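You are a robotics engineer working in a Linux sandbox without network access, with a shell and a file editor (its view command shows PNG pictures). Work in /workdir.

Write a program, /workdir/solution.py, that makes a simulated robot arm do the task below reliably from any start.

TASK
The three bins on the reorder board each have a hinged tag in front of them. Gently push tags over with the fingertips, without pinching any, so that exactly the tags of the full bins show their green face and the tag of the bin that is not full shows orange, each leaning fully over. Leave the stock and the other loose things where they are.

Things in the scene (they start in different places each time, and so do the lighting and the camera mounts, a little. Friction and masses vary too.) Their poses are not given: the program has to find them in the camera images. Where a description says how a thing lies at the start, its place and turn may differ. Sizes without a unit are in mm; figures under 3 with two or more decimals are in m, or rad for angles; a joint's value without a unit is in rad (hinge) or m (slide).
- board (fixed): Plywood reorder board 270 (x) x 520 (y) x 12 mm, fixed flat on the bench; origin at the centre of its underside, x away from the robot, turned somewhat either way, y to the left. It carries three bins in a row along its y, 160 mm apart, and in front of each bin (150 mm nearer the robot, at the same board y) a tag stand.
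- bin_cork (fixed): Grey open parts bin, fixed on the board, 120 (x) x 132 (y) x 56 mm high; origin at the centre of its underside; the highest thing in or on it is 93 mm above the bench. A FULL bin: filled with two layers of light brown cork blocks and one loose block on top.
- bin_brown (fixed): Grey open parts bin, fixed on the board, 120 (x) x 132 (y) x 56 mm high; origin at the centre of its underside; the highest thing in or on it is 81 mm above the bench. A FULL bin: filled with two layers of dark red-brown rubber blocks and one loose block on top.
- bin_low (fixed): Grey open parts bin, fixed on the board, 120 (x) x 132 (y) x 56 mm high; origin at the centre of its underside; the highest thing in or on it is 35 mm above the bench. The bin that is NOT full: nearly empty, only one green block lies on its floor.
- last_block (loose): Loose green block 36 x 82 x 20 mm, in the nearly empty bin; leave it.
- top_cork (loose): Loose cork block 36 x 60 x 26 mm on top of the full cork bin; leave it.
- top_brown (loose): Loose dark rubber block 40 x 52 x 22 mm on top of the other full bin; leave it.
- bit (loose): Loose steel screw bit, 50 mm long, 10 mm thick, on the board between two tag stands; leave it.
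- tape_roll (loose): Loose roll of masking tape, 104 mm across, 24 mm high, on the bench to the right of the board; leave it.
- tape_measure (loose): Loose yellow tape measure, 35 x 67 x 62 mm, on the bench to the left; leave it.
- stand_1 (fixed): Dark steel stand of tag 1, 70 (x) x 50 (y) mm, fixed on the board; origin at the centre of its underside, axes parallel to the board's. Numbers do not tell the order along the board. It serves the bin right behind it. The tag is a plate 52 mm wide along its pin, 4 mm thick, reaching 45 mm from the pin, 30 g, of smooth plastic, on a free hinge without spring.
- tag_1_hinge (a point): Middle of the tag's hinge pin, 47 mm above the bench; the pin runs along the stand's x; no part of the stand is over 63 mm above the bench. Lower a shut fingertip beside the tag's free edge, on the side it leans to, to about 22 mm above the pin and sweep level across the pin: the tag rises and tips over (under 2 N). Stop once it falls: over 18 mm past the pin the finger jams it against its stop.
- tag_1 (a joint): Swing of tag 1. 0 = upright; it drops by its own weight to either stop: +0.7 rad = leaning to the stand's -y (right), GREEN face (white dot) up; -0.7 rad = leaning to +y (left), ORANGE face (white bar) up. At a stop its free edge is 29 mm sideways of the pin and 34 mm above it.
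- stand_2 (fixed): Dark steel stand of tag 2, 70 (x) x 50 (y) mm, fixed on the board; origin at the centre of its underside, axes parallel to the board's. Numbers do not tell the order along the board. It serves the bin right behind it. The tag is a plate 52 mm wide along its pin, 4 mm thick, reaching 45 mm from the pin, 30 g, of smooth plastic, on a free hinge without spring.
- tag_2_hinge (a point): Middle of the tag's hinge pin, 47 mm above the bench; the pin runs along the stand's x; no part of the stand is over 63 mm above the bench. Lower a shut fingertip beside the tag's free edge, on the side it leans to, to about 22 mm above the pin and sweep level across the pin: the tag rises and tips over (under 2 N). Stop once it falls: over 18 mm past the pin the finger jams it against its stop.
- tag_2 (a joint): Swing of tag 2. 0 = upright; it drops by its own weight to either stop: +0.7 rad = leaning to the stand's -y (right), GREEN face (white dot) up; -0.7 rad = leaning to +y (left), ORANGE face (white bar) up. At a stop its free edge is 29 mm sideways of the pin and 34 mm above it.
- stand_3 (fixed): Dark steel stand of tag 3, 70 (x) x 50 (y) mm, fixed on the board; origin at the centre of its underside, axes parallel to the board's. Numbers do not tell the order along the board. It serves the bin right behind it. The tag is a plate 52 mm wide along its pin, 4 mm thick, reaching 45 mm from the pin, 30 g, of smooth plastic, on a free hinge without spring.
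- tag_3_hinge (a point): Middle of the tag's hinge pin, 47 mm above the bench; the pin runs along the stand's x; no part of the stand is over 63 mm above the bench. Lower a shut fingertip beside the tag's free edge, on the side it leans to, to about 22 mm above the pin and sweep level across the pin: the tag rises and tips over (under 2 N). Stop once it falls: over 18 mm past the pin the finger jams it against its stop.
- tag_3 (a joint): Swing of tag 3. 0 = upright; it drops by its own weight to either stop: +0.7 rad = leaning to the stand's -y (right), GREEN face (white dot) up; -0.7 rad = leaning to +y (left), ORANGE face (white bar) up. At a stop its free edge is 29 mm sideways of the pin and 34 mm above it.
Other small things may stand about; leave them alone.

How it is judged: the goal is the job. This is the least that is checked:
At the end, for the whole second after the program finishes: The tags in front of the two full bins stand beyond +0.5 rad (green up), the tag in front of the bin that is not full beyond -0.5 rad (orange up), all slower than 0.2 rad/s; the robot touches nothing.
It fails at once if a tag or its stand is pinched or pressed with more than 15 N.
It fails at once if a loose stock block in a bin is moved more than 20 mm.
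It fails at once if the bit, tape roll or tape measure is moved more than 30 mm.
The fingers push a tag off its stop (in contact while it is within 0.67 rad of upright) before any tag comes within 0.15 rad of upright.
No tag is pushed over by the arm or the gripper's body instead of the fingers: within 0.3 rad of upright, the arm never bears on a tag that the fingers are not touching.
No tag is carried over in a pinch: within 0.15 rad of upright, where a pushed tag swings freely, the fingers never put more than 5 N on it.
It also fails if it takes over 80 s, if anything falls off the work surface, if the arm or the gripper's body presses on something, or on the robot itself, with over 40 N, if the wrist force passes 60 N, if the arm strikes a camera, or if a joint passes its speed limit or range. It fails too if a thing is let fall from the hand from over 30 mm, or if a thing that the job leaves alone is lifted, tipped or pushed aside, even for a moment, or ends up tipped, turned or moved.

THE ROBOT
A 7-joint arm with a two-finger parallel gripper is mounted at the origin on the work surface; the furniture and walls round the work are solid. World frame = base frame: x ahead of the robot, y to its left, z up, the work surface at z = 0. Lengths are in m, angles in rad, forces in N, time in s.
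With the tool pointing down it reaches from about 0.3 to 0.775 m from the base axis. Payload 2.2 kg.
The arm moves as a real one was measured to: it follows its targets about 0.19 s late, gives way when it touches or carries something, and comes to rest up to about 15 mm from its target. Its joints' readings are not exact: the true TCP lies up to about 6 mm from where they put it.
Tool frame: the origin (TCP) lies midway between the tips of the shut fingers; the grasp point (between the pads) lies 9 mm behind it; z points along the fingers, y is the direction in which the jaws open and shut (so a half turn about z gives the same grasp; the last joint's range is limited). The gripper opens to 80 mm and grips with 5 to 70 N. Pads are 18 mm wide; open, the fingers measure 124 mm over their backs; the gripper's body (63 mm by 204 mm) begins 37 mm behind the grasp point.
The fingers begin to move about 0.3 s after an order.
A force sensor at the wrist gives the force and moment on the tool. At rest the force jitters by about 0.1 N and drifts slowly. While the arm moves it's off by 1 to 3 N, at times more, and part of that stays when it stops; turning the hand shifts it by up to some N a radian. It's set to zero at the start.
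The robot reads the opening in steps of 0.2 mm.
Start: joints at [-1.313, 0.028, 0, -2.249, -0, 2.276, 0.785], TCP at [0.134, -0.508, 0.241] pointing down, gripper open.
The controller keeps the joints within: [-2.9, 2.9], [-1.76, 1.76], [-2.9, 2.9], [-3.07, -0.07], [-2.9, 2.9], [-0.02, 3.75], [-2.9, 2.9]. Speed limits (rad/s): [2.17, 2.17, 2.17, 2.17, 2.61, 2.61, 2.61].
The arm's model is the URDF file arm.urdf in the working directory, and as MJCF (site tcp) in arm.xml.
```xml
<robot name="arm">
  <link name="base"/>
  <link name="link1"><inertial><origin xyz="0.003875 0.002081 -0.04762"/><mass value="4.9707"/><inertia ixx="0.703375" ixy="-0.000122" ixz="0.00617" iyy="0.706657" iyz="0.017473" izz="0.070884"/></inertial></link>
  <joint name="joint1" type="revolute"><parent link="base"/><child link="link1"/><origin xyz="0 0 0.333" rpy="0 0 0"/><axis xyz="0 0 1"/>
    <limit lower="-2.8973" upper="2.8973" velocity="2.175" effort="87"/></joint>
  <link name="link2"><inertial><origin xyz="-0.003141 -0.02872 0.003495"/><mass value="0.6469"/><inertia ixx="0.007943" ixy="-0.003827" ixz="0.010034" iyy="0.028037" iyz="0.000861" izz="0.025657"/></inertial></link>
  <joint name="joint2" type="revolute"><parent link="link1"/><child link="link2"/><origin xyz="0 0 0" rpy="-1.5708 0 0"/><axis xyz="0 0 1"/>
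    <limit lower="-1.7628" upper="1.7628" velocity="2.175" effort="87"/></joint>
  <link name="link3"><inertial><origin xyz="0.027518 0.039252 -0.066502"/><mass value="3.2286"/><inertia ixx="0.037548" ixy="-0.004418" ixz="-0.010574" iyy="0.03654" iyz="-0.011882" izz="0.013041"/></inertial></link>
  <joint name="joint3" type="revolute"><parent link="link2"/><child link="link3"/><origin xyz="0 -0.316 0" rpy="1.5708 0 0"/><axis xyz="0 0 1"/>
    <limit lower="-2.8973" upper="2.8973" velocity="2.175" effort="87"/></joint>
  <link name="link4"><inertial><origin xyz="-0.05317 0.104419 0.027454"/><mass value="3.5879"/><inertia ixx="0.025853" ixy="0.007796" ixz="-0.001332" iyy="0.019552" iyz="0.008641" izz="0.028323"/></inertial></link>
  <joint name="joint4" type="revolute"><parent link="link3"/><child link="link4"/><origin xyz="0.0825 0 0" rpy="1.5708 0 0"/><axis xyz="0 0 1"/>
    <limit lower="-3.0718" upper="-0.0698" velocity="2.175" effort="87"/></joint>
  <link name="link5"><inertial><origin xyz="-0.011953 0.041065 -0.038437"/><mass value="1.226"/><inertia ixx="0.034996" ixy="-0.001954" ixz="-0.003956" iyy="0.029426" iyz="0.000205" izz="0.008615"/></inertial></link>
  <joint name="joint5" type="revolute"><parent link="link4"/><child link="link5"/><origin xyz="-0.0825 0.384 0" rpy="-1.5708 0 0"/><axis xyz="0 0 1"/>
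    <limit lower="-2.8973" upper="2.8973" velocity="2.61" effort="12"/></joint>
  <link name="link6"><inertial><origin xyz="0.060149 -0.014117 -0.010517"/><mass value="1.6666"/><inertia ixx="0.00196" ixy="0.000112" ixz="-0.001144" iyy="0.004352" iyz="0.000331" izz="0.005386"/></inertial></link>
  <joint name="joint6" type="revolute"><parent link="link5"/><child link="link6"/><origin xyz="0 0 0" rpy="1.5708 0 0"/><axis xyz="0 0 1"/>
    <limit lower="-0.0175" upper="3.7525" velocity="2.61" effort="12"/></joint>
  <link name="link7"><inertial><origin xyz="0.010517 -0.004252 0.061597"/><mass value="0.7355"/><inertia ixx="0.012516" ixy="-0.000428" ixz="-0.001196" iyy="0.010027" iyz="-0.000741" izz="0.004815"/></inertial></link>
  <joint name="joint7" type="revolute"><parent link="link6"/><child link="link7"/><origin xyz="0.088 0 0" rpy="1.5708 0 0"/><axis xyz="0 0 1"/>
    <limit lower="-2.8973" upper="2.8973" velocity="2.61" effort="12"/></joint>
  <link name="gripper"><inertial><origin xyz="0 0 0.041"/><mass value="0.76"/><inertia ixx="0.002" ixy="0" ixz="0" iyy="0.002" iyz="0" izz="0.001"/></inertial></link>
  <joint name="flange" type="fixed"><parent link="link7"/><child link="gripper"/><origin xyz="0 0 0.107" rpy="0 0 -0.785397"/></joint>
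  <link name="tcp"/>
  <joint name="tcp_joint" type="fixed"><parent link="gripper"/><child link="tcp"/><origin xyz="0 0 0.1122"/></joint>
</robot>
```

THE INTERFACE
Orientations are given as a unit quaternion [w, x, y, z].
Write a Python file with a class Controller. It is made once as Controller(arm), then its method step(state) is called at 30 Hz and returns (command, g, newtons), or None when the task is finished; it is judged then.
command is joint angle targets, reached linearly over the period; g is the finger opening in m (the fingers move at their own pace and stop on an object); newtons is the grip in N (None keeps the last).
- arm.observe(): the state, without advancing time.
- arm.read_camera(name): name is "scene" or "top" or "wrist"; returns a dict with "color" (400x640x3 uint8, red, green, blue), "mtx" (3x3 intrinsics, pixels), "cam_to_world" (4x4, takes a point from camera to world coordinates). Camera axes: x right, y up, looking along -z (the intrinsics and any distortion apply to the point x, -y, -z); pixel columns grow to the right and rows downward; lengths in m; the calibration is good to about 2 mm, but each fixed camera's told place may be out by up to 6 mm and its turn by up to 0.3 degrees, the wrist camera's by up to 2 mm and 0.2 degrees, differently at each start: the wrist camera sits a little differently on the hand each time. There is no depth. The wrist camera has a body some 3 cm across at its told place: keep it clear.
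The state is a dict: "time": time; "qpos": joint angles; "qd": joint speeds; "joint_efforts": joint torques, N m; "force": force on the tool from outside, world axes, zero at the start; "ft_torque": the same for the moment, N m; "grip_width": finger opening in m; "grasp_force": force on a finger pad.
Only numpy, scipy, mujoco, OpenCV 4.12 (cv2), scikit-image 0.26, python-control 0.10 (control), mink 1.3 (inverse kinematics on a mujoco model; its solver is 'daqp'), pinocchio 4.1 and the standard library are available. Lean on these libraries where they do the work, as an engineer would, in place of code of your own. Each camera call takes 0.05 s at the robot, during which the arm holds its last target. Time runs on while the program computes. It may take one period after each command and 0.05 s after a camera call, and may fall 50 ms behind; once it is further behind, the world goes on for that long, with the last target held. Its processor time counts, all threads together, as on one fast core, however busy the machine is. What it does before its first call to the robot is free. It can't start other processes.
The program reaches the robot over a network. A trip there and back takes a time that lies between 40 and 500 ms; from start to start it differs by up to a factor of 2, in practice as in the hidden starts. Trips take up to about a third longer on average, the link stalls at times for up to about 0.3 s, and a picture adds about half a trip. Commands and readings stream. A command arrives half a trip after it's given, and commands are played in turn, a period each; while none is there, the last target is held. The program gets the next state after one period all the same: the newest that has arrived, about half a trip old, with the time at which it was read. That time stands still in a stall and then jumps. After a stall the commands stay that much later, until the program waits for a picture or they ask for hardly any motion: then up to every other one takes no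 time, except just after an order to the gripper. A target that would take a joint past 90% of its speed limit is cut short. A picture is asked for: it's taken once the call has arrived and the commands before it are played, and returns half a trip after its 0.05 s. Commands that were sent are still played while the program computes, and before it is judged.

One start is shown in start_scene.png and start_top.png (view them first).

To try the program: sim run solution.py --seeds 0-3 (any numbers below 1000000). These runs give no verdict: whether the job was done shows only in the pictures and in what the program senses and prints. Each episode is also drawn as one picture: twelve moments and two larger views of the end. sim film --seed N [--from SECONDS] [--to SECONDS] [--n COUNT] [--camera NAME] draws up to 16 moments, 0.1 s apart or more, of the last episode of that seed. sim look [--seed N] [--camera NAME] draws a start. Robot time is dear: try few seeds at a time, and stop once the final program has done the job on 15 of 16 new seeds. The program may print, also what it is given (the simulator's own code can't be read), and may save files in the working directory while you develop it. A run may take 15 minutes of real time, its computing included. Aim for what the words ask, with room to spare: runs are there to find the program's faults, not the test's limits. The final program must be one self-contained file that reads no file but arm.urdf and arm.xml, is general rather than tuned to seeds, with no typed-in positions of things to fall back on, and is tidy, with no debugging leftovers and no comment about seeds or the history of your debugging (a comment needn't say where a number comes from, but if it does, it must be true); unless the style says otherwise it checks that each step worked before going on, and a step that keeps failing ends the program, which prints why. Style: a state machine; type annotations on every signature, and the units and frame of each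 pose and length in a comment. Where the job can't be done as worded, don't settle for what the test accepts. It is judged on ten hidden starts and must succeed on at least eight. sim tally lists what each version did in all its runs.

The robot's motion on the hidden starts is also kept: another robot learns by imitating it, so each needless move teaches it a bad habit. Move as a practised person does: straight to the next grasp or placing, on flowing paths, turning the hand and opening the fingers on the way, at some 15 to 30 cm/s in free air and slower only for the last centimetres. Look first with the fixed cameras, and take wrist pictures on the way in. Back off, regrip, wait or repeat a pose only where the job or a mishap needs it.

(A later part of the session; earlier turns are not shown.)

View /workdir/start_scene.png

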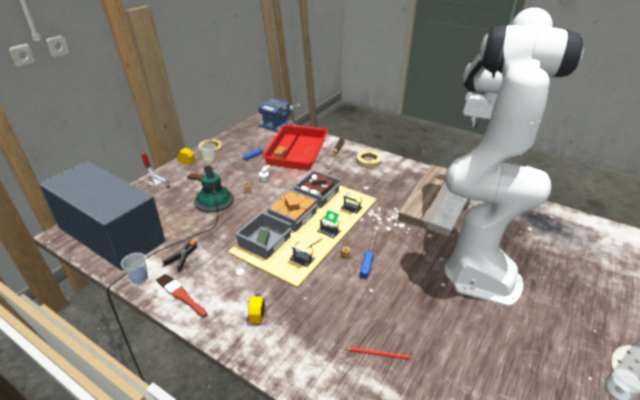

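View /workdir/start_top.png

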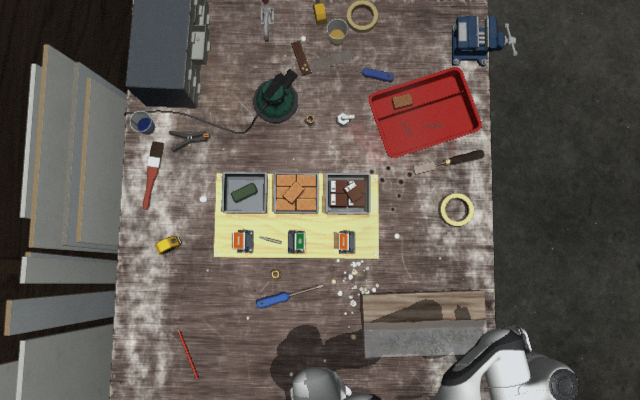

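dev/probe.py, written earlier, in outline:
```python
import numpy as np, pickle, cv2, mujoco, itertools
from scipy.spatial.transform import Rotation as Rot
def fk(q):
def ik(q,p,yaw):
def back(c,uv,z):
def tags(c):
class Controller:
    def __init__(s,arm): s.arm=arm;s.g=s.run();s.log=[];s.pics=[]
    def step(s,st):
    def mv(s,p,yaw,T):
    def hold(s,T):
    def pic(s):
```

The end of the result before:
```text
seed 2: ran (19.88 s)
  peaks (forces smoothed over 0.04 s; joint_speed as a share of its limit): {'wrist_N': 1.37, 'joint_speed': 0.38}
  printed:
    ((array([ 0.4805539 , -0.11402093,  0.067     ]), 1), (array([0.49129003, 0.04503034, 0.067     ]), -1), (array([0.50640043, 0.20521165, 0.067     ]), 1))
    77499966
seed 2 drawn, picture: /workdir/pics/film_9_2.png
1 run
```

```bash
cd /workdir; cat > dev/v3.py <<'E'
import pickle,numpy as np,cv2,sys
sys.path.insert(0,'dev');from probe import fk
import matplotlib;matplotlib.use('Agg');import matplotlib.pyplot as plt
np.set_printoptions(precision=4,suppress=True)
log,pics,T=pickle.load(open('data/probe_77499966.pkl','rb'))
t=np.array([l[0]['time'] for l in log]);q=np.array([l[0]['qpos'] for l in log]);c=np.array([l[1] for l in log])
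f,a=plt.subplots(6,2,figsize=(18,16));a=a.ravel()
for j in range(7): a[j].plot(t,c[:,j]-q[:,j],'.-');a[j].set_title(f'cmd-q {j}');a[j].set_ylim(-.04,.04);a[j].grid()
p=np.array([fk(x)[0] for x in q]);pc=np.array([fk(x)[0] for x in c])
for j in range(3): a[7+j].plot(t[90:],pc[90:,j],t[90:],p[90:,j]);a[7+j].grid()
a[10].plot(np.diff(t),'.');a[11].plot(t,[l[0]['force'] for l in log])
plt.tight_layout();plt.savefig('dev/p.png',dpi=80)
cv2.imwrite('dev/o.png',np.vstack([np.hstack([pics[4*k+j][1]['color'] for k in range(3)]) for j in (0,2,3)])[...,::-1])
for n,cc,o in pics:
    pp,R=fk(o['qpos']);print(n,log[n-1][0]['time'],o['time'],R.T@(cc['cam_to_world'][:3,3]-pp),pp-pc[n-1])
print([ (l[0]['time'],l[0]['grip_width']) for l in log[:60:5]])
E
python dev/v3.py
```

View /workdir/dev/p.png

View /workdir/dev/o.png

View /workdir/pics/film_9_2.png

```text
90 3.1 3.3167 [ 0.0822  0.0237 -0.091 ] [-0.0062  0.0009 -0.0026]
111 3.9833 4.2 [ 0.0832  0.023  -0.0907] [-0.0057  0.0008 -0.0026]
150 5.4667 5.6833 [ 0.0832  0.023  -0.0907] [-0.0043  0.0008 -0.0049]
198 7.25 7.4667 [ 0.0832  0.023  -0.0907] [-0.0045  0.0028 -0.0022]
234 8.6333 8.8583 [ 0.0835  0.0253 -0.0888] [ 0.004  -0.0007 -0.0081]
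255 9.525 9.7417 [ 0.0832  0.023  -0.0907] [ 0.0038 -0.0006 -0.008 ]
294 11.0083 11.225 [ 0.0832  0.023  -0.0907] [-0.0045 -0.0006 -0.0049]
342 12.7917 13.0083 [ 0.0832  0.023  -0.0907] [-0.0053 -0.0015 -0.0019]
378 14.175 14.3917 [ 0.082   0.0279 -0.0904] [-0.0044 -0.0013 -0.0024]
399 15.0583 15.275 [ 0.0832  0.023  -0.0907] [-0.0029 -0.0005 -0.0045]
438 16.5417 16.7583 [ 0.0832  0.023  -0.0907] [-0.0048 -0.0014 -0.0042]
486 18.325 18.5417 [ 0.0832  0.023  -0.0907] [ 0.0019  0.0013 -0.0081]
[(0.0, 0.08052), (0.3, 0.08052), (0.4667, 0.08052), (0.6333, 0.072765), (0.8, 0.05643), (0.9667, 0.03993), (1.1333, 0.0231), (1.3, 0.006435), (1.4667, 0.000495), (1.6333, 0.000495), (1.8, 0.000495), (1.9667, 0.000495)]
```

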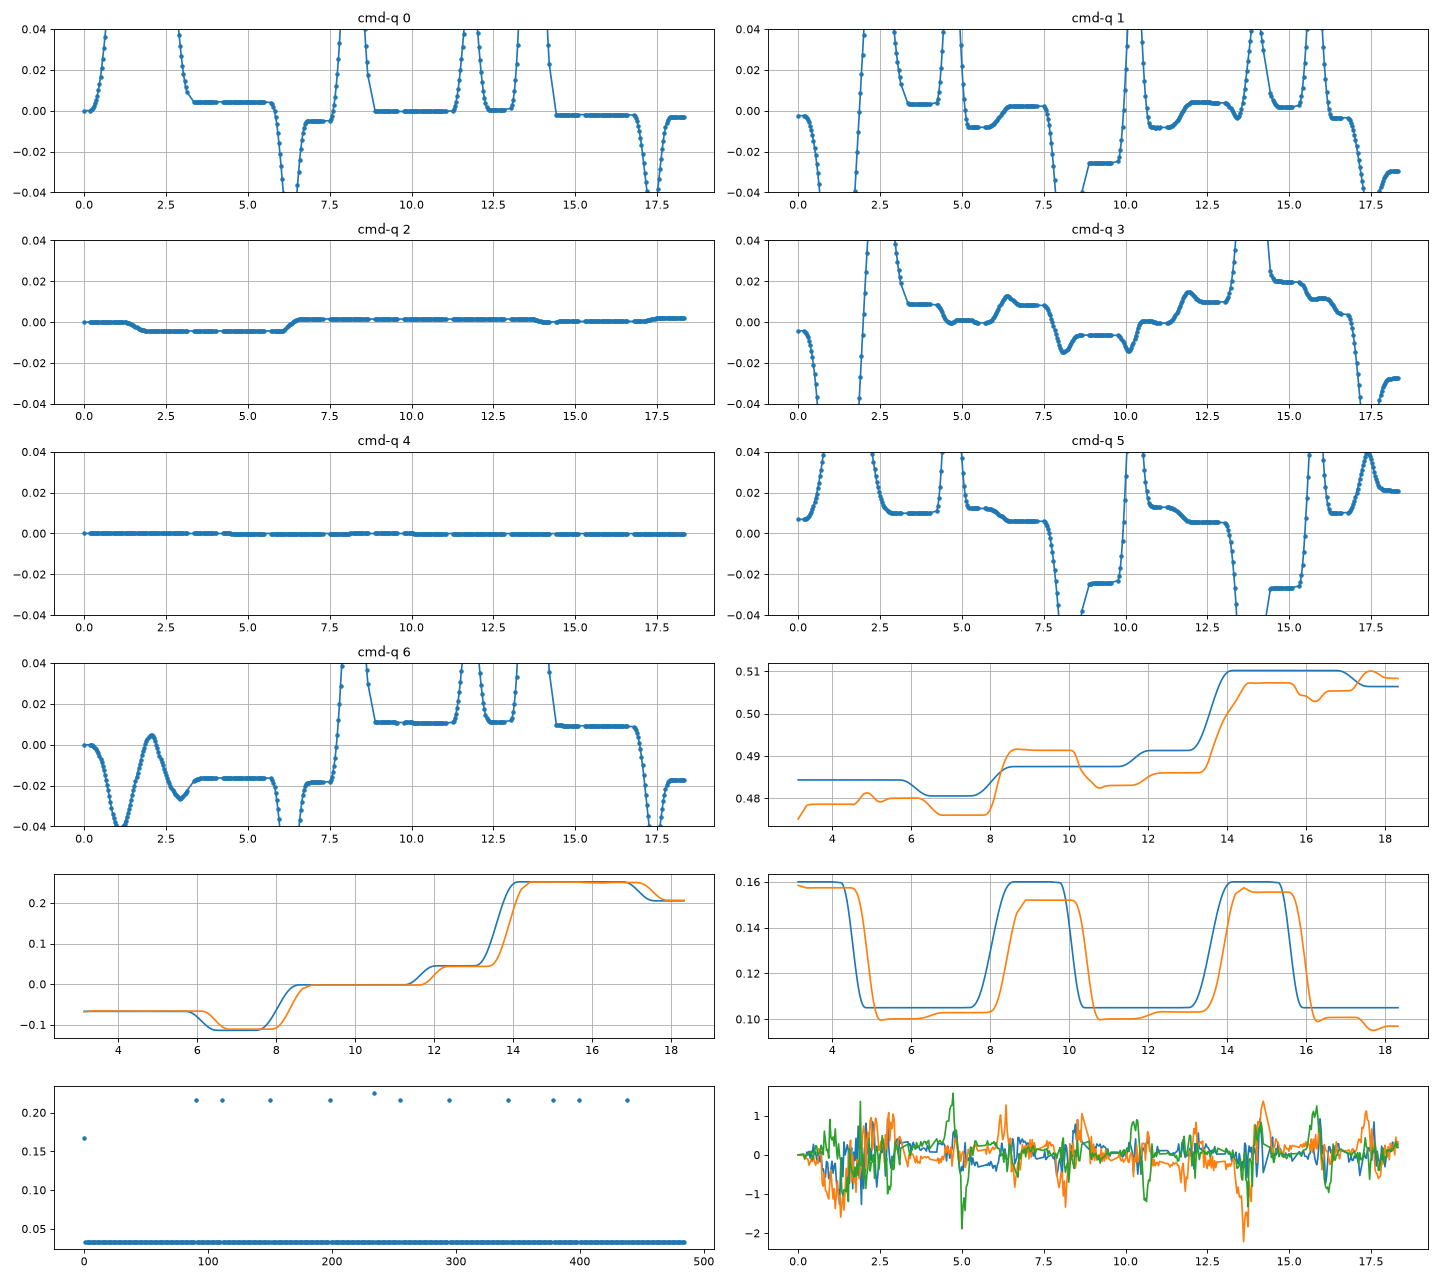

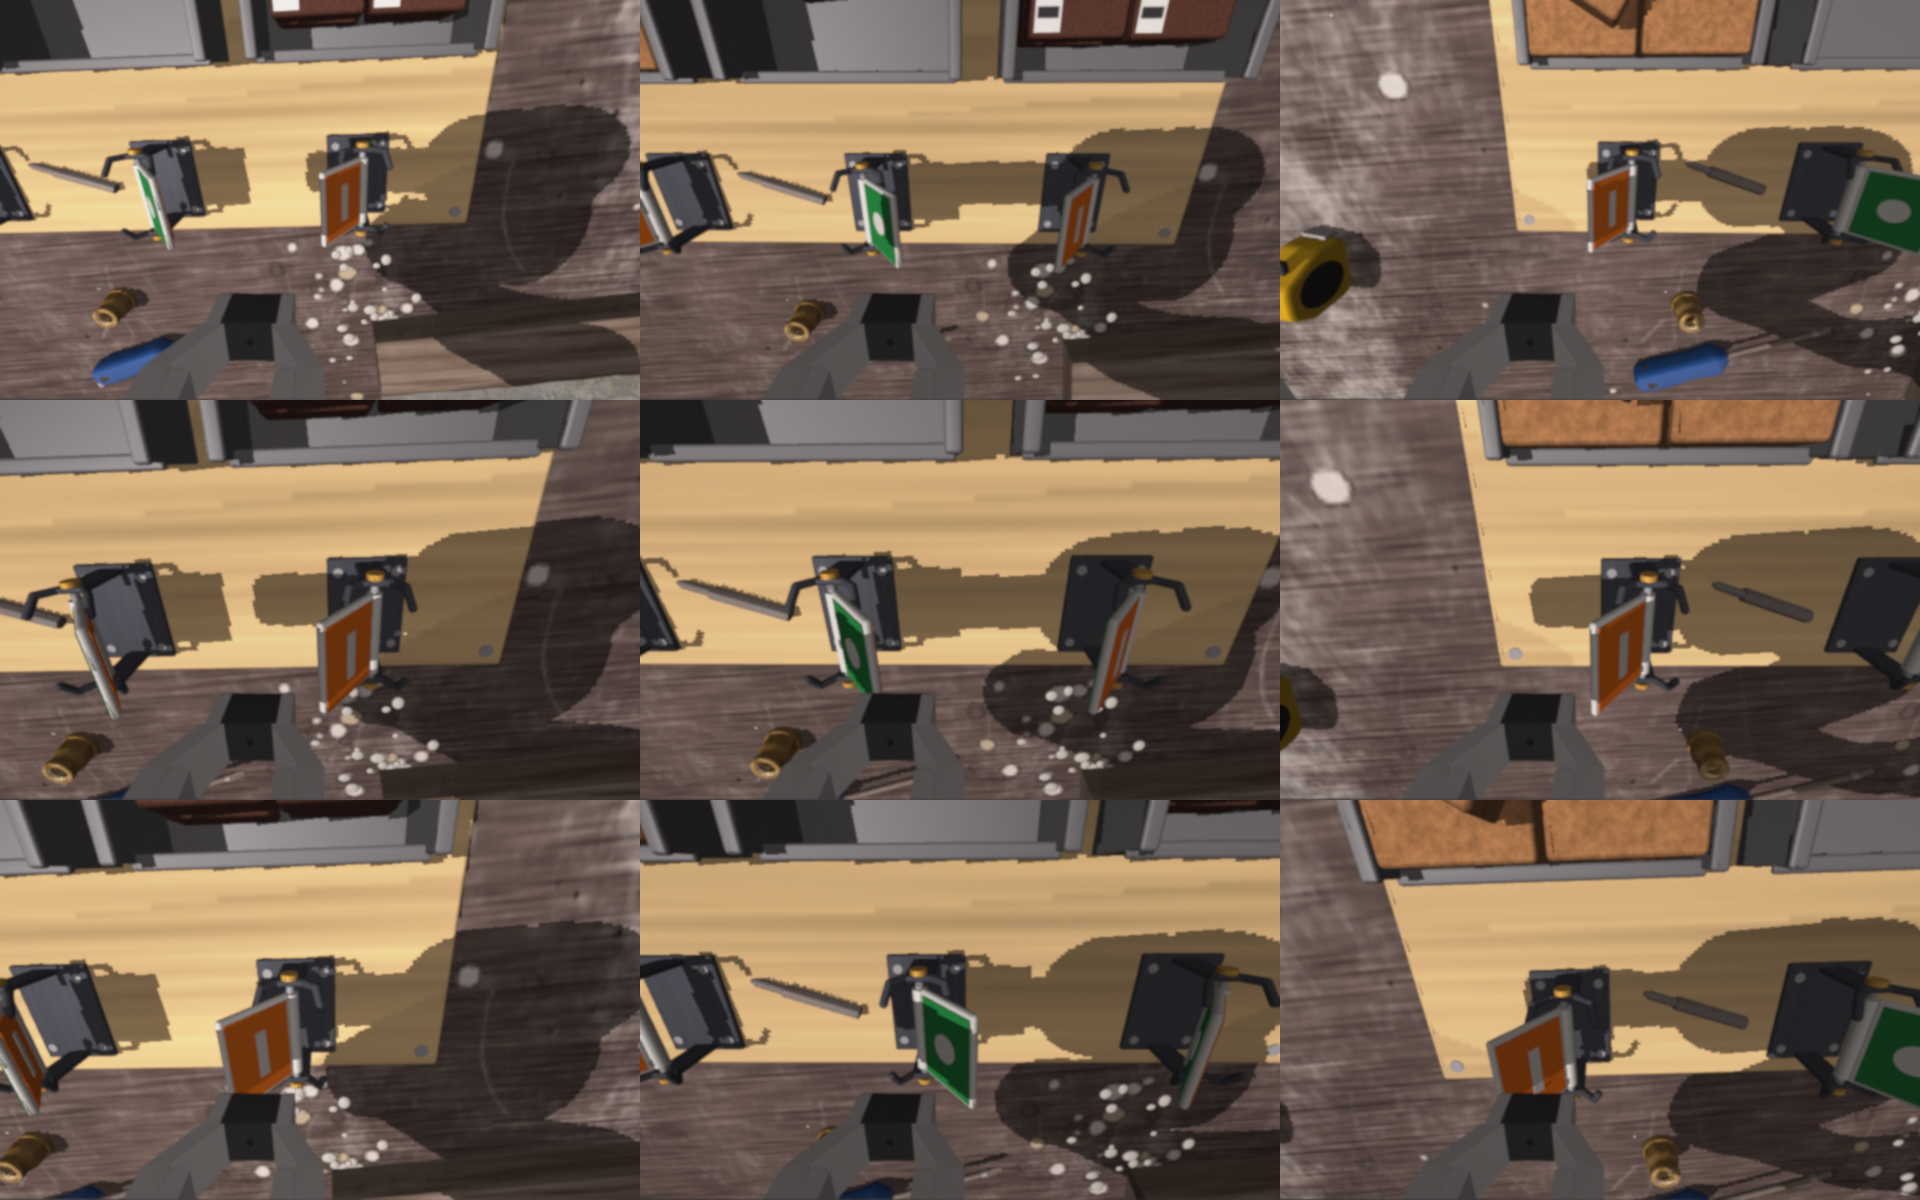

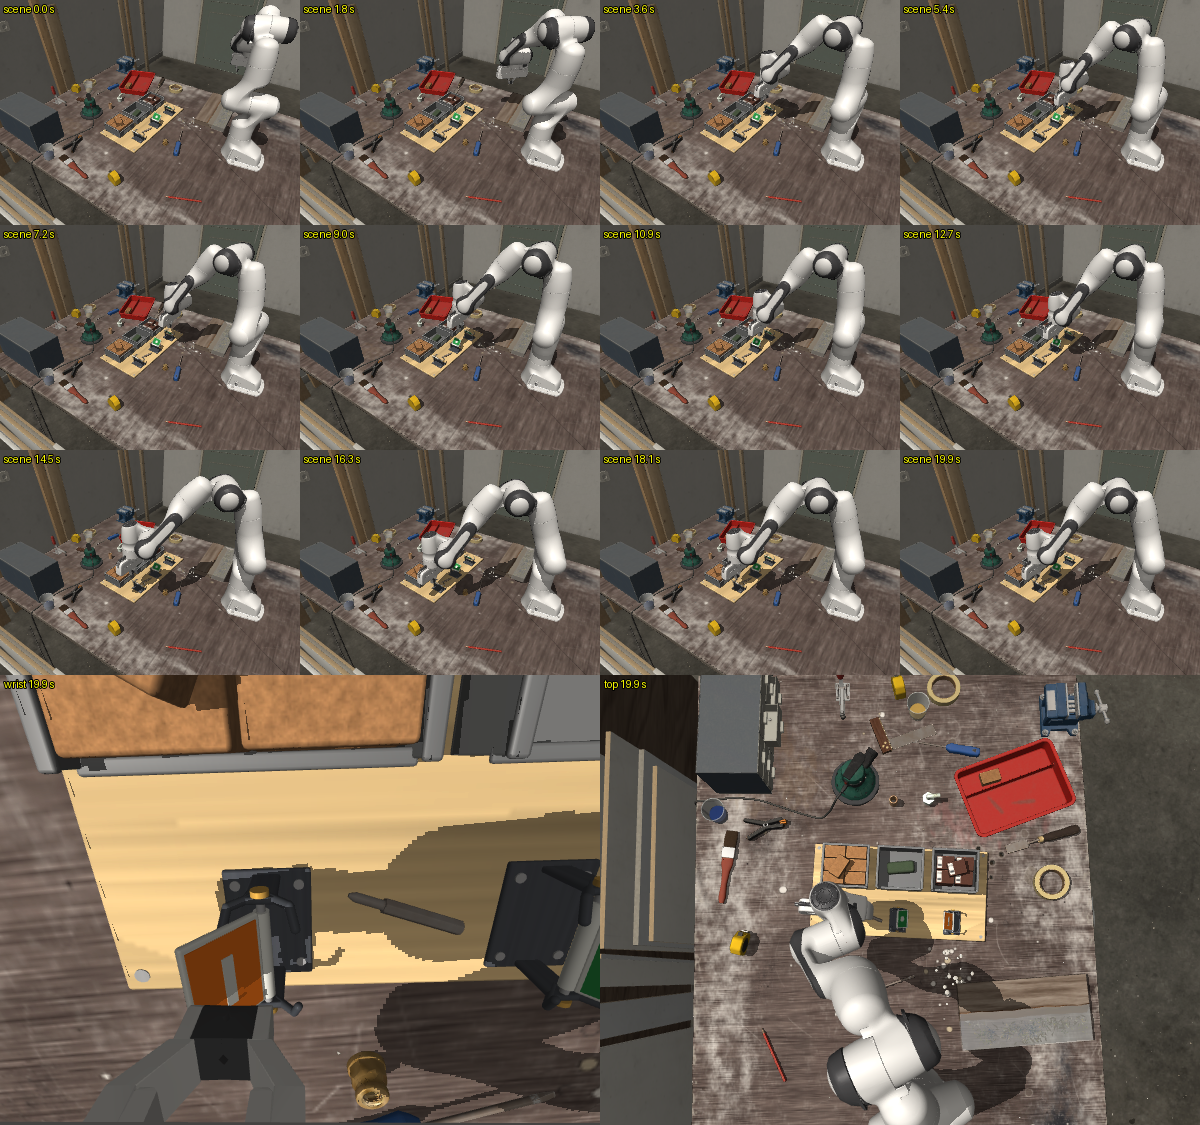

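```bash
cd /workdir; cat > dev/v4.py <<'E'
import pickle,numpy as np,cv2,sys
log,pics,T=pickle.load(open('data/probe_77499966.pkl','rb'))
z=lambda im,x,y,w,h,s:cv2.resize(np.clip(255*(im[y:y+h,x:x+w]/255.)**.7,0,255).astype(np.uint8),None,fx=s,fy=s,interpolation=cv2.INTER_CUBIC)
w=pickle.load(open('data/s2.pkl','rb'))['wrist']['color']
a=np.hstack([z(pics[10][1]['color'],130,260,210,140,4),z(w,300,260,210,140,4)])
b=np.hstack([z(pics[10][1]['color'],290,150,140,170,6),z(pics[7][1]['color'],230,150,140,170,6)])
cv2.imwrite('dev/o.png',np.vstack([a,b])[...,::-1])
E
python dev/v4.py; sim film --seed 2 --from 5.5 --to 7 --n 2 --camera wrist;  sim film --seed 2 --from 5.5 --to 7 --n 2 --camera side
```

View /workdir/dev/o.png

```text
picture: /workdir/pics/part_0_2.png
refused: cameras: scene, top, wrist
```

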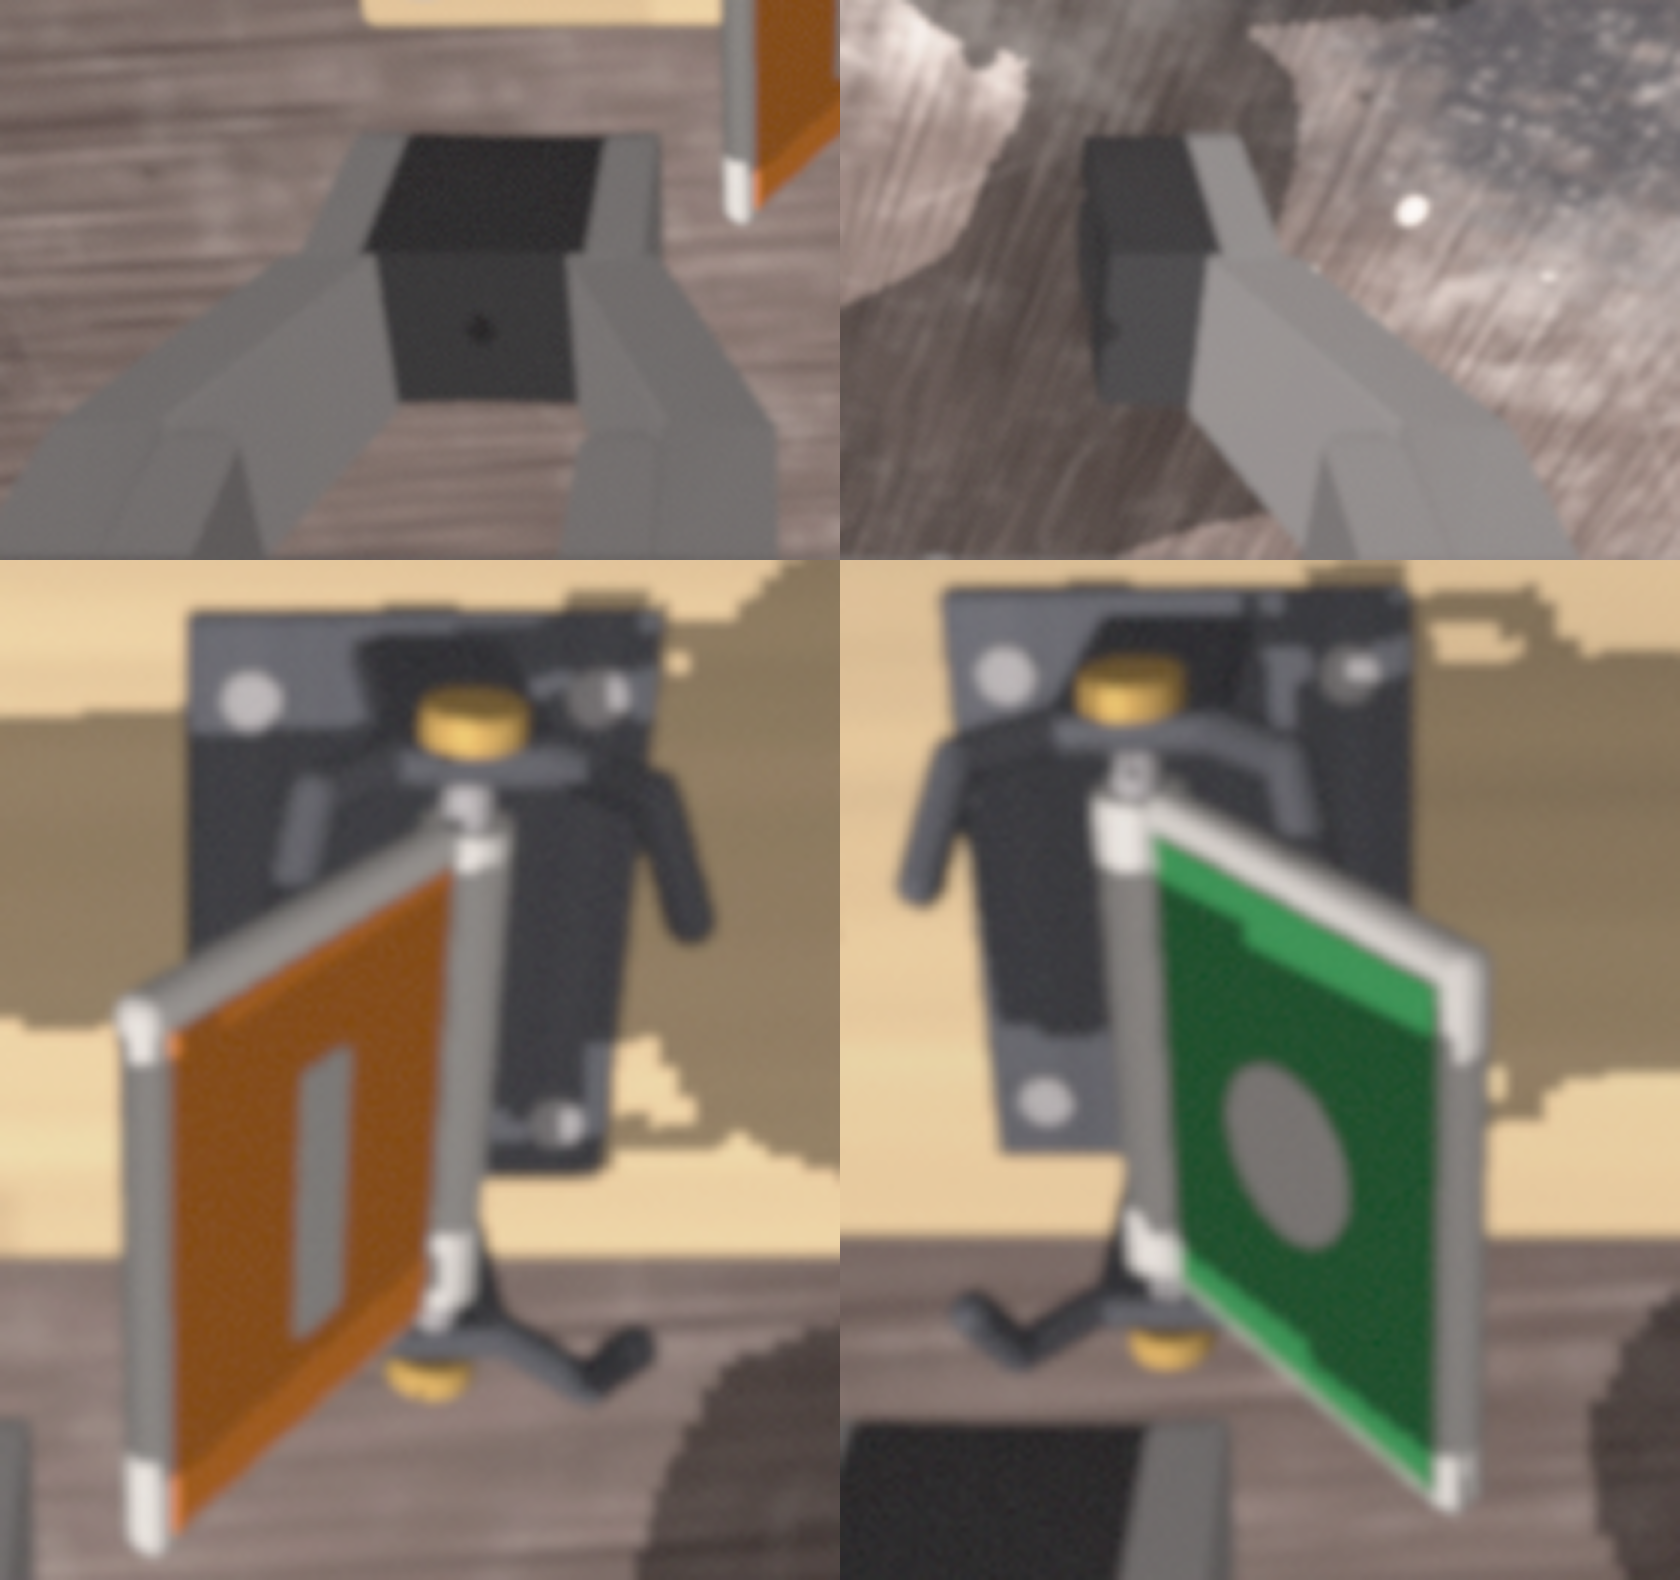

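```bash
cd /workdir; cat > dev/id.py <<'E'
import pickle,numpy as np,sys,mujoco
sys.path.insert(0,'dev');from probe import fk,m,D
import matplotlib;matplotlib.use('Agg');import matplotlib.pyplot as plt
np.set_printoptions(precision=3,suppress=True,linewidth=150)
log,pics,T=pickle.load(open('data/probe_77499966.pkl','rb'))
t=np.array([l[0]['time'] for l in log]);q=np.array([l[0]['qpos'] for l in log]);c=np.array([l[1] for l in log]);qd=np.array([l[0]['qd'] for l in log]);tau=np.array([l[0]['joint_efforts'] for l in log])
G=[];Js=[]
for x in q:
    D.qpos[:]=x;D.qvel[:]=0;mujoco.mj_forward(m,D);G.append(D.qfrc_bias.copy());J=np.zeros((6,7));mujoco.mj_jacSite(m,D,J[:3],J[3:],0);Js.append(J)
G=np.array(G);Js=np.array(Js)
Kq=np.diag([40,30,50,25,35,25,10.]);Kx=np.diag([750,750,750,15,15,15.]);Dq=np.diag([4,6,5,5,3,2,1.]);Dx=np.diag([37,37,37,2,2,2.])
f,a=plt.subplots(7,2,figsize=(18,16))
for d in (.15,):
    cd=np.stack([np.interp(t-d,t,c[:,j]) for j in range(7)],1)
    pr=np.array([(Kq+J.T@Kx@J)@(cc-x)-(Dq+J.T@Dx@J)@v for J,cc,x,v in zip(Js,cd,q,qd)])
for j in range(7):
    a[j,0].plot(t,(tau-G)[:,j],t,pr[:,j]);a[j,0].grid();a[j,0].set_ylim(-4,4);a[j,1].plot(qd[:,j],(tau-G)[:,j],'.');a[j,1].set_xlim(-.3,.3)
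plt.tight_layout();plt.savefig('dev/p.png',dpi=80)
for n,_,_ in pics:
    n-=1
    if abs(qd[n]).max()<.01: print(c[n]-q[n],(tau-G)[n],pr[n])
E
python dev/id.py
```

View /workdir/dev/p.png

```text
[ 0.004  0.003 -0.004  0.009 -0.     0.01  -0.016] [ 0.419 -0.558  0.018  1.388 -0.212  0.665 -0.317] [ 0.394 -1.844  0.012  3.312 -0.201  1.609 -0.403]
[ 0.004 -0.008 -0.004 -0.    -0.     0.012 -0.016] [ 0.399 -1.385  0.003  1.187 -0.227  0.771 -0.334] [ 0.339 -3.07  -0.065  3.215 -0.221  1.637 -0.402]
[-0.005  0.002  0.002  0.008 -0.     0.006 -0.018] [-0.331 -0.535 -0.077  1.213 -0.194  0.487 -0.327] [-0.587 -1.746 -0.355  2.883 -0.238  1.291 -0.41 ]
[-0.    -0.026  0.001 -0.006 -0.    -0.024  0.011] [-0.037 -1.989  0.056  0.427  0.1   -0.618  0.334] [ 0.032 -3.172  0.124  0.683  0.153 -0.747  0.261]
[-0.    -0.008  0.001 -0.    -0.     0.013  0.011] [-0.067 -1.409  0.035  1.214  0.097  0.792  0.332] [ 0.067 -3.092  0.171  3.248  0.141  1.666  0.249]
[ 0.001  0.004  0.001  0.01  -0.     0.006  0.011] [ 0.076 -0.433  0.13   1.267  0.1    0.469  0.321] [ 0.229 -1.694  0.318  3.02   0.146  1.327  0.254]
[-0.002  0.002  0.     0.02  -0.    -0.027  0.009] [-0.396 -0.75  -0.283  1.542  0.125 -0.562  0.339] [-0.588 -2.086 -0.506  2.703  0.077 -0.02   0.254]
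[-0.002 -0.003  0.     0.004 -0.     0.01   0.009] [-0.441 -1.247 -0.314  1.281  0.129  0.689  0.337] [-0.599 -2.969 -0.527  3.297  0.091  1.584  0.25 ]
[-0.003 -0.03   0.002 -0.027 -0.     0.021 -0.017] [-0.044 -2.639  0.209  0.043 -0.177  0.859 -0.334] [-0.13  -4.198  0.07   1.031 -0.215  1.008 -0.405]
```

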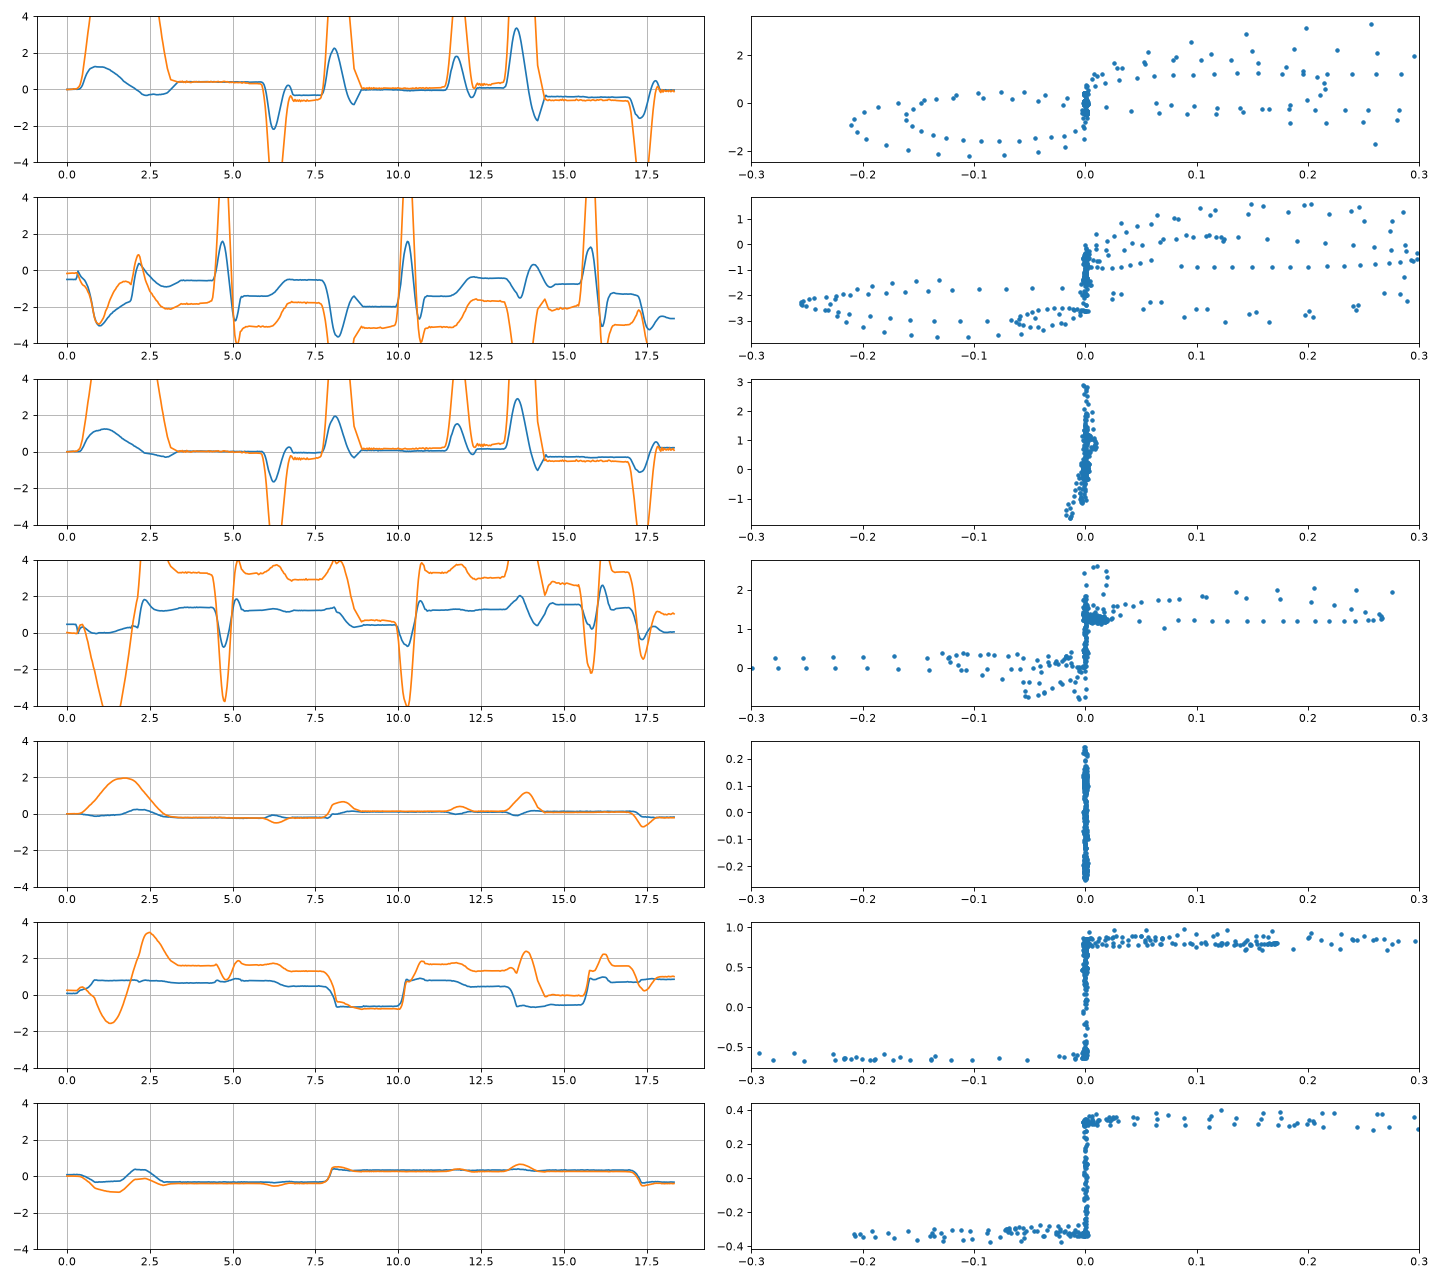

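```bash
cd /workdir; cat > dev/id2.py <<'E'
exec(open('dev/id.py').read().split('Kq=np')[0])
from scipy.optimize import least_squares
# command clock: command n starts to play d after the state it answers
def cmd_at(tt,d):
    tk=np.repeat(t,2)+d+np.tile([0,1/30-1e-6],len(t));ck=np.repeat(np.vstack([c[:1],c]),2,axis=0)[1:-1]
    tk=np.maximum.accumulate(tk)
    return np.stack([np.interp(tt,tk,ck[:,j]) for j in range(7)],1)
def res(x):
    Kq,Kx,Dq,Dx,d,w=x[:7],np.repeat(x[7:9],3),x[9:16],np.repeat(x[16:18],3),x[18],x[19]
    e=cmd_at(t,d)-q
    W=np.einsum('nij,nj->ni',Js,e)*Kx-np.einsum('nij,nj->ni',Js,qd)*Dx;W[:,2]+=w
    return (Kq*e-Dq*qd+np.einsum('nij,ni->nj',Js,W)-(tau-G))[20:].ravel()
x0=np.r_[40,30,50,25,35,25,10,400,15,4,6,5,5,3,2,1,37,2,.2,0]
r=least_squares(lambda x:np.r_[res(x),.3*(x/np.maximum(x0,1)-x0/np.maximum(x0,1))[:18]],x0,loss='soft_l1',f_scale=.1,x_scale=np.maximum(x0,.1));print(r.x,res(r.x).reshape(-1,7).std(0))
qdd=np.gradient(qd,t,axis=0);R=[]
for x,v,a_,ta in zip(q,qd,qdd,tau):
    D.qpos[:]=x;D.qvel[:]=v;D.qacc[:]=a_;mujoco.mj_inverse(m,D);R.append(ta-D.qfrc_inverse)
R=np.array(R)
for j in range(7):
    k=abs(qd[:,j])>.008
    if k.sum()>5:
        A=np.c_[np.sign(qd[k,j]),qd[k,j],np.ones(k.sum())];s=np.linalg.lstsq(A,R[k,j],rcond=None)[0];print(j,s,(A@s-R[k,j]).std(),Js[k,2,j].mean())
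E
python dev/id2.py
```

```text
[ 59.077  44.901  44.867  22.257  37.122  22.117  11.539 292.051  10.514   7.438   7.866  -7.675   4.995   3.062   2.014   1.146  26.601   1.577
   0.158  -0.214] [0.052 0.069 0.104 0.17  0.089 0.138 0.04 ]
0 [ 0.713 -0.313 -0.12 ] 0.15706369030025688 0.0
1 [ 0.987 -0.118 -1.467] 0.14981504030733978 -0.49936438483489015
2 [ 0.672 -5.757 -0.08 ] 0.01875787350051687 5.951159233310221e-05
3 [ 0.592 -0.191  0.76 ] 0.10787497041221213 0.3755629730016311
5 [ 0.726 -0.034  0.101] 0.028810476528517776 0.08497285554633967
6 [0.324 0.008 0.005] 0.01337462359013899 1.1869533587668104e-20
```

```bash
cd /workdir; cat > dev/id3.py <<'E'
exec(open('dev/id2.py').read().split('def res')[0])
def res(x):
    Kq,Kx,Dq,Dx,d,w=x[:7],np.repeat(x[7:9],3),x[9:16],np.repeat(x[16:18],3),x[18],x[19]
    e=cmd_at(t,d)-q
    W=np.einsum('nij,nj->ni',Js,e)*Kx-np.einsum('nij,nj->ni',Js,qd)*Dx;W[:,2]+=w
    return (Kq*e-Dq*qd+np.einsum('nij,ni->nj',Js,W)+x[20:27]-(tau-G))[20:]
x0=np.r_[40,30,50,25,35,25,10,400,15,4,6,5,5,3,2,1,37,2,.2,0,np.zeros(7)]
r=least_squares(lambda x:np.r_[res(x).ravel(),.3*(x/np.maximum(x0,1)-x0/np.maximum(x0,1))[:18]],x0,loss='soft_l1',f_scale=.1,x_scale=np.maximum(x0,.1));print(r.x,res(r.x).std(0))
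plt.figure(figsize=(16,6));plt.plot(t[20:],res(r.x));plt.legend(range(7));plt.savefig('dev/p.png',dpi=80)
E
python dev/id3.py
```

```text
[ 57.83   44.152  48.594  22.353  30.48   22.383  12.3   306.872  11.668   7.196   7.743  -5.583   4.912   3.03    1.73    1.414  27.728   1.635
   0.161   1.138  -0.003   0.725   0.001  -0.533  -0.029  -0.257   0.077] [0.048 0.059 0.09  0.172 0.08  0.138 0.021]
```

```bash
cd /workdir; cat > dev/cal.py <<'E'
import pickle,numpy as np,cv2
from scipy.optimize import least_squares
from scipy.ndimage import map_coordinates
np.set_printoptions(precision=2,suppress=True,linewidth=150)
log,pics,T=pickle.load(open('data/probe_77499966.pkl','rb'))
def proj(c,P):
    T=c['cam_to_world'];q=(P-T[:3,3])@T[:3,:3]*[1,-1,-1];u=q@c['mtx'].T;return u[...,:2]/u[...,2:]
def corners(h,yaw,lean,g):
    a,r0,r1,t=g;ex=np.array([np.cos(yaw),np.sin(yaw),0]);ey=np.array([-ex[1],ex[0],0]);ez=np.array([0,0,1.])
    r=lean*np.sin(.7)*ey+np.cos(.7)*ez;n=-lean*np.cos(.7)*ey+np.sin(.7)*ez
    return np.array([h+t*n+s*a*ex+rr*r for s,rr in ((1,r0),(1,r1),(-1,r1),(-1,r0))])
def edges(c,uv,lean,w):
    f=lean*(c['color'].astype(np.float32)@np.array([.62,-1,.38],np.float32));out=[]
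    for k in range(4):
        a,b=uv[k],uv[(k+1)%4];d=(b-a)/np.linalg.norm(b-a);n=np.array([d[1],-d[0]]);n*=np.sign(n@(a-uv.mean(0)))
        for s in np.linspace(.2,.8,10):
            o=np.arange(-w,w+.1,.5);p=a+s*(b-a)+o[:,None]*n;v=map_coordinates(f,p.T[::-1],order=1);g=v[:-4]-v[4:];i=g.argmax()
            if 1<i<len(g)-2 and g[i]>10:
                out.append((k,*(p[i+2]+n*(g[i-2]-g[i+2])/(2*(g[i-2]+g[i+2]-2*g[i])))))
    return np.array(out)
def dist(uv,E):
    k=E[:,0].astype(int);a,b=uv[k],uv[(k+1)%4];d=(b-a)/np.linalg.norm(b-a,axis=1)[:,None];e=E[:,1:]-a;return d[:,0]*e[:,1]-d[:,1]*e[:,0]
ey=T[2][0]-T[0][0];yaw=np.arctan2(-ey[0],ey[1]);print('yaw',yaw)
g=np.array([.023,.006,.042,.0022]);H=np.array([np.r_[h[:2],.047] for h,_ in T])
use=[(i,i//4) for i in range(12) if i%4 and i not in (11,3,6)]+[(5,0),(1,1),(9,1)][:1]
for it,w in enumerate((14,8,5,4,4)):
    Es=[edges(pics[i][1],proj(pics[i][1],corners(H[k],yaw,T[k][1],g)),T[k][1],w) for i,k in use]
    def res(x): return np.concatenate([dist(proj(pics[i][1],corners(x[:9].reshape(3,3)[k],x[9],T[k][1],np.r_[x[10:13],.0022] if it>0 else g)),E) for (i,k),E in zip(use,Es)]+[[(x[11]+x[12]-.048)*1e4]])
    r=least_squares(res,np.r_[H.ravel(),yaw,g[:3]],loss='cauchy',f_scale=.5,x_scale=.001);H=r.x[:9].reshape(3,3);yaw=r.x[9];g[:3]=r.x[10:13]
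    print(H.ravel()*1e3,yaw,g*1e3,np.median(abs(r.fun)),[len(e) for e in Es])
print(np.linalg.norm(np.diff(H,axis=0),axis=1)*1e3)
for i in range(12):
    k=i//4;c=pics[i][1];h=H[k]
    for w in (8,4,4):
        E=edges(c,proj(c,corners(h,yaw,T[k][1],g)),T[k][1],w)
        r=least_squares(lambda x:dist(proj(c,corners(x,yaw,T[k][1],g)),E),h,loss='cauchy',f_scale=.5,x_scale=.001);h=r.x
    print(i,(h-H[k])*1e3,len(E),np.median(abs(r.fun)))
E
python dev/cal.py
```

```text
yaw -0.08078834901212116
[ 476.78 -119.46   46.86  488.43   41.18   46.69  504.11  201.5    49.14] -0.060407411556173074 [23.   6.  42.   2.2] 0.4594790693486033 [40, 34, 38, 40, 40, 40, 40]
[ 475.8  -120.37   45.76  482.28   42.27   36.02  501.41  201.68   45.46] -0.07364902299575997 [24.27  4.44 43.56  2.2 ] 0.3204820268146973 [40, 39, 40, 40, 40, 40, 38]
[ 475.73 -120.42   45.57  482.5    42.23   36.39  501.52  201.7    45.66] -0.07310578709462422 [24.22  4.52 43.48  2.2 ] 0.31993128413192906 [40, 27, 40, 40, 40, 40, 39]
[ 475.87 -120.43   45.77  482.37   42.26   36.17  501.42  201.67   45.5 ] -0.07347175711815761 [24.25  4.47 43.53  2.2 ] 0.3215600631429112 [40, 19, 40, 40, 40, 40, 39]
[ 475.85 -120.44   45.75  482.38   42.26   36.2   501.43  201.68   45.51] -0.07336920452392492 [24.25  4.47 43.53  2.2 ] 0.32213971028136257 [40, 19, 40, 40, 40, 40, 39]
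[163.1  160.83]
0 [-0.99  0.02 -1.31] 40 0.14563943407914504
1 [-1.08 -0.03 -1.39] 40 0.2010781066498093
2 [-0.93  1.83 -0.24] 38 0.14061419232401692
3 [-2.46  2.38 -2.35] 36 0.1620877212525973
4 [ 0.6  -0.07  1.11] 40 0.2248288182404794
5 [ 0.7  -0.23  0.71] 40 0.23987919175114558
6 [-0.37  2.93  1.16] 37 0.28457499757117066
7 [ 1.23 -0.07  2.77] 40 0.30481015945165263
8 [-0.36 -0.72 -2.61] 40 0.10584021728622126
9 [-0.22 -1.05 -2.11] 40 0.12199311357417114
10 [-1.1   0.07 -0.98] 40 0.13086044155342336
11 [-2.67  1.28 -3.04] 27 0.12706094335483886
```

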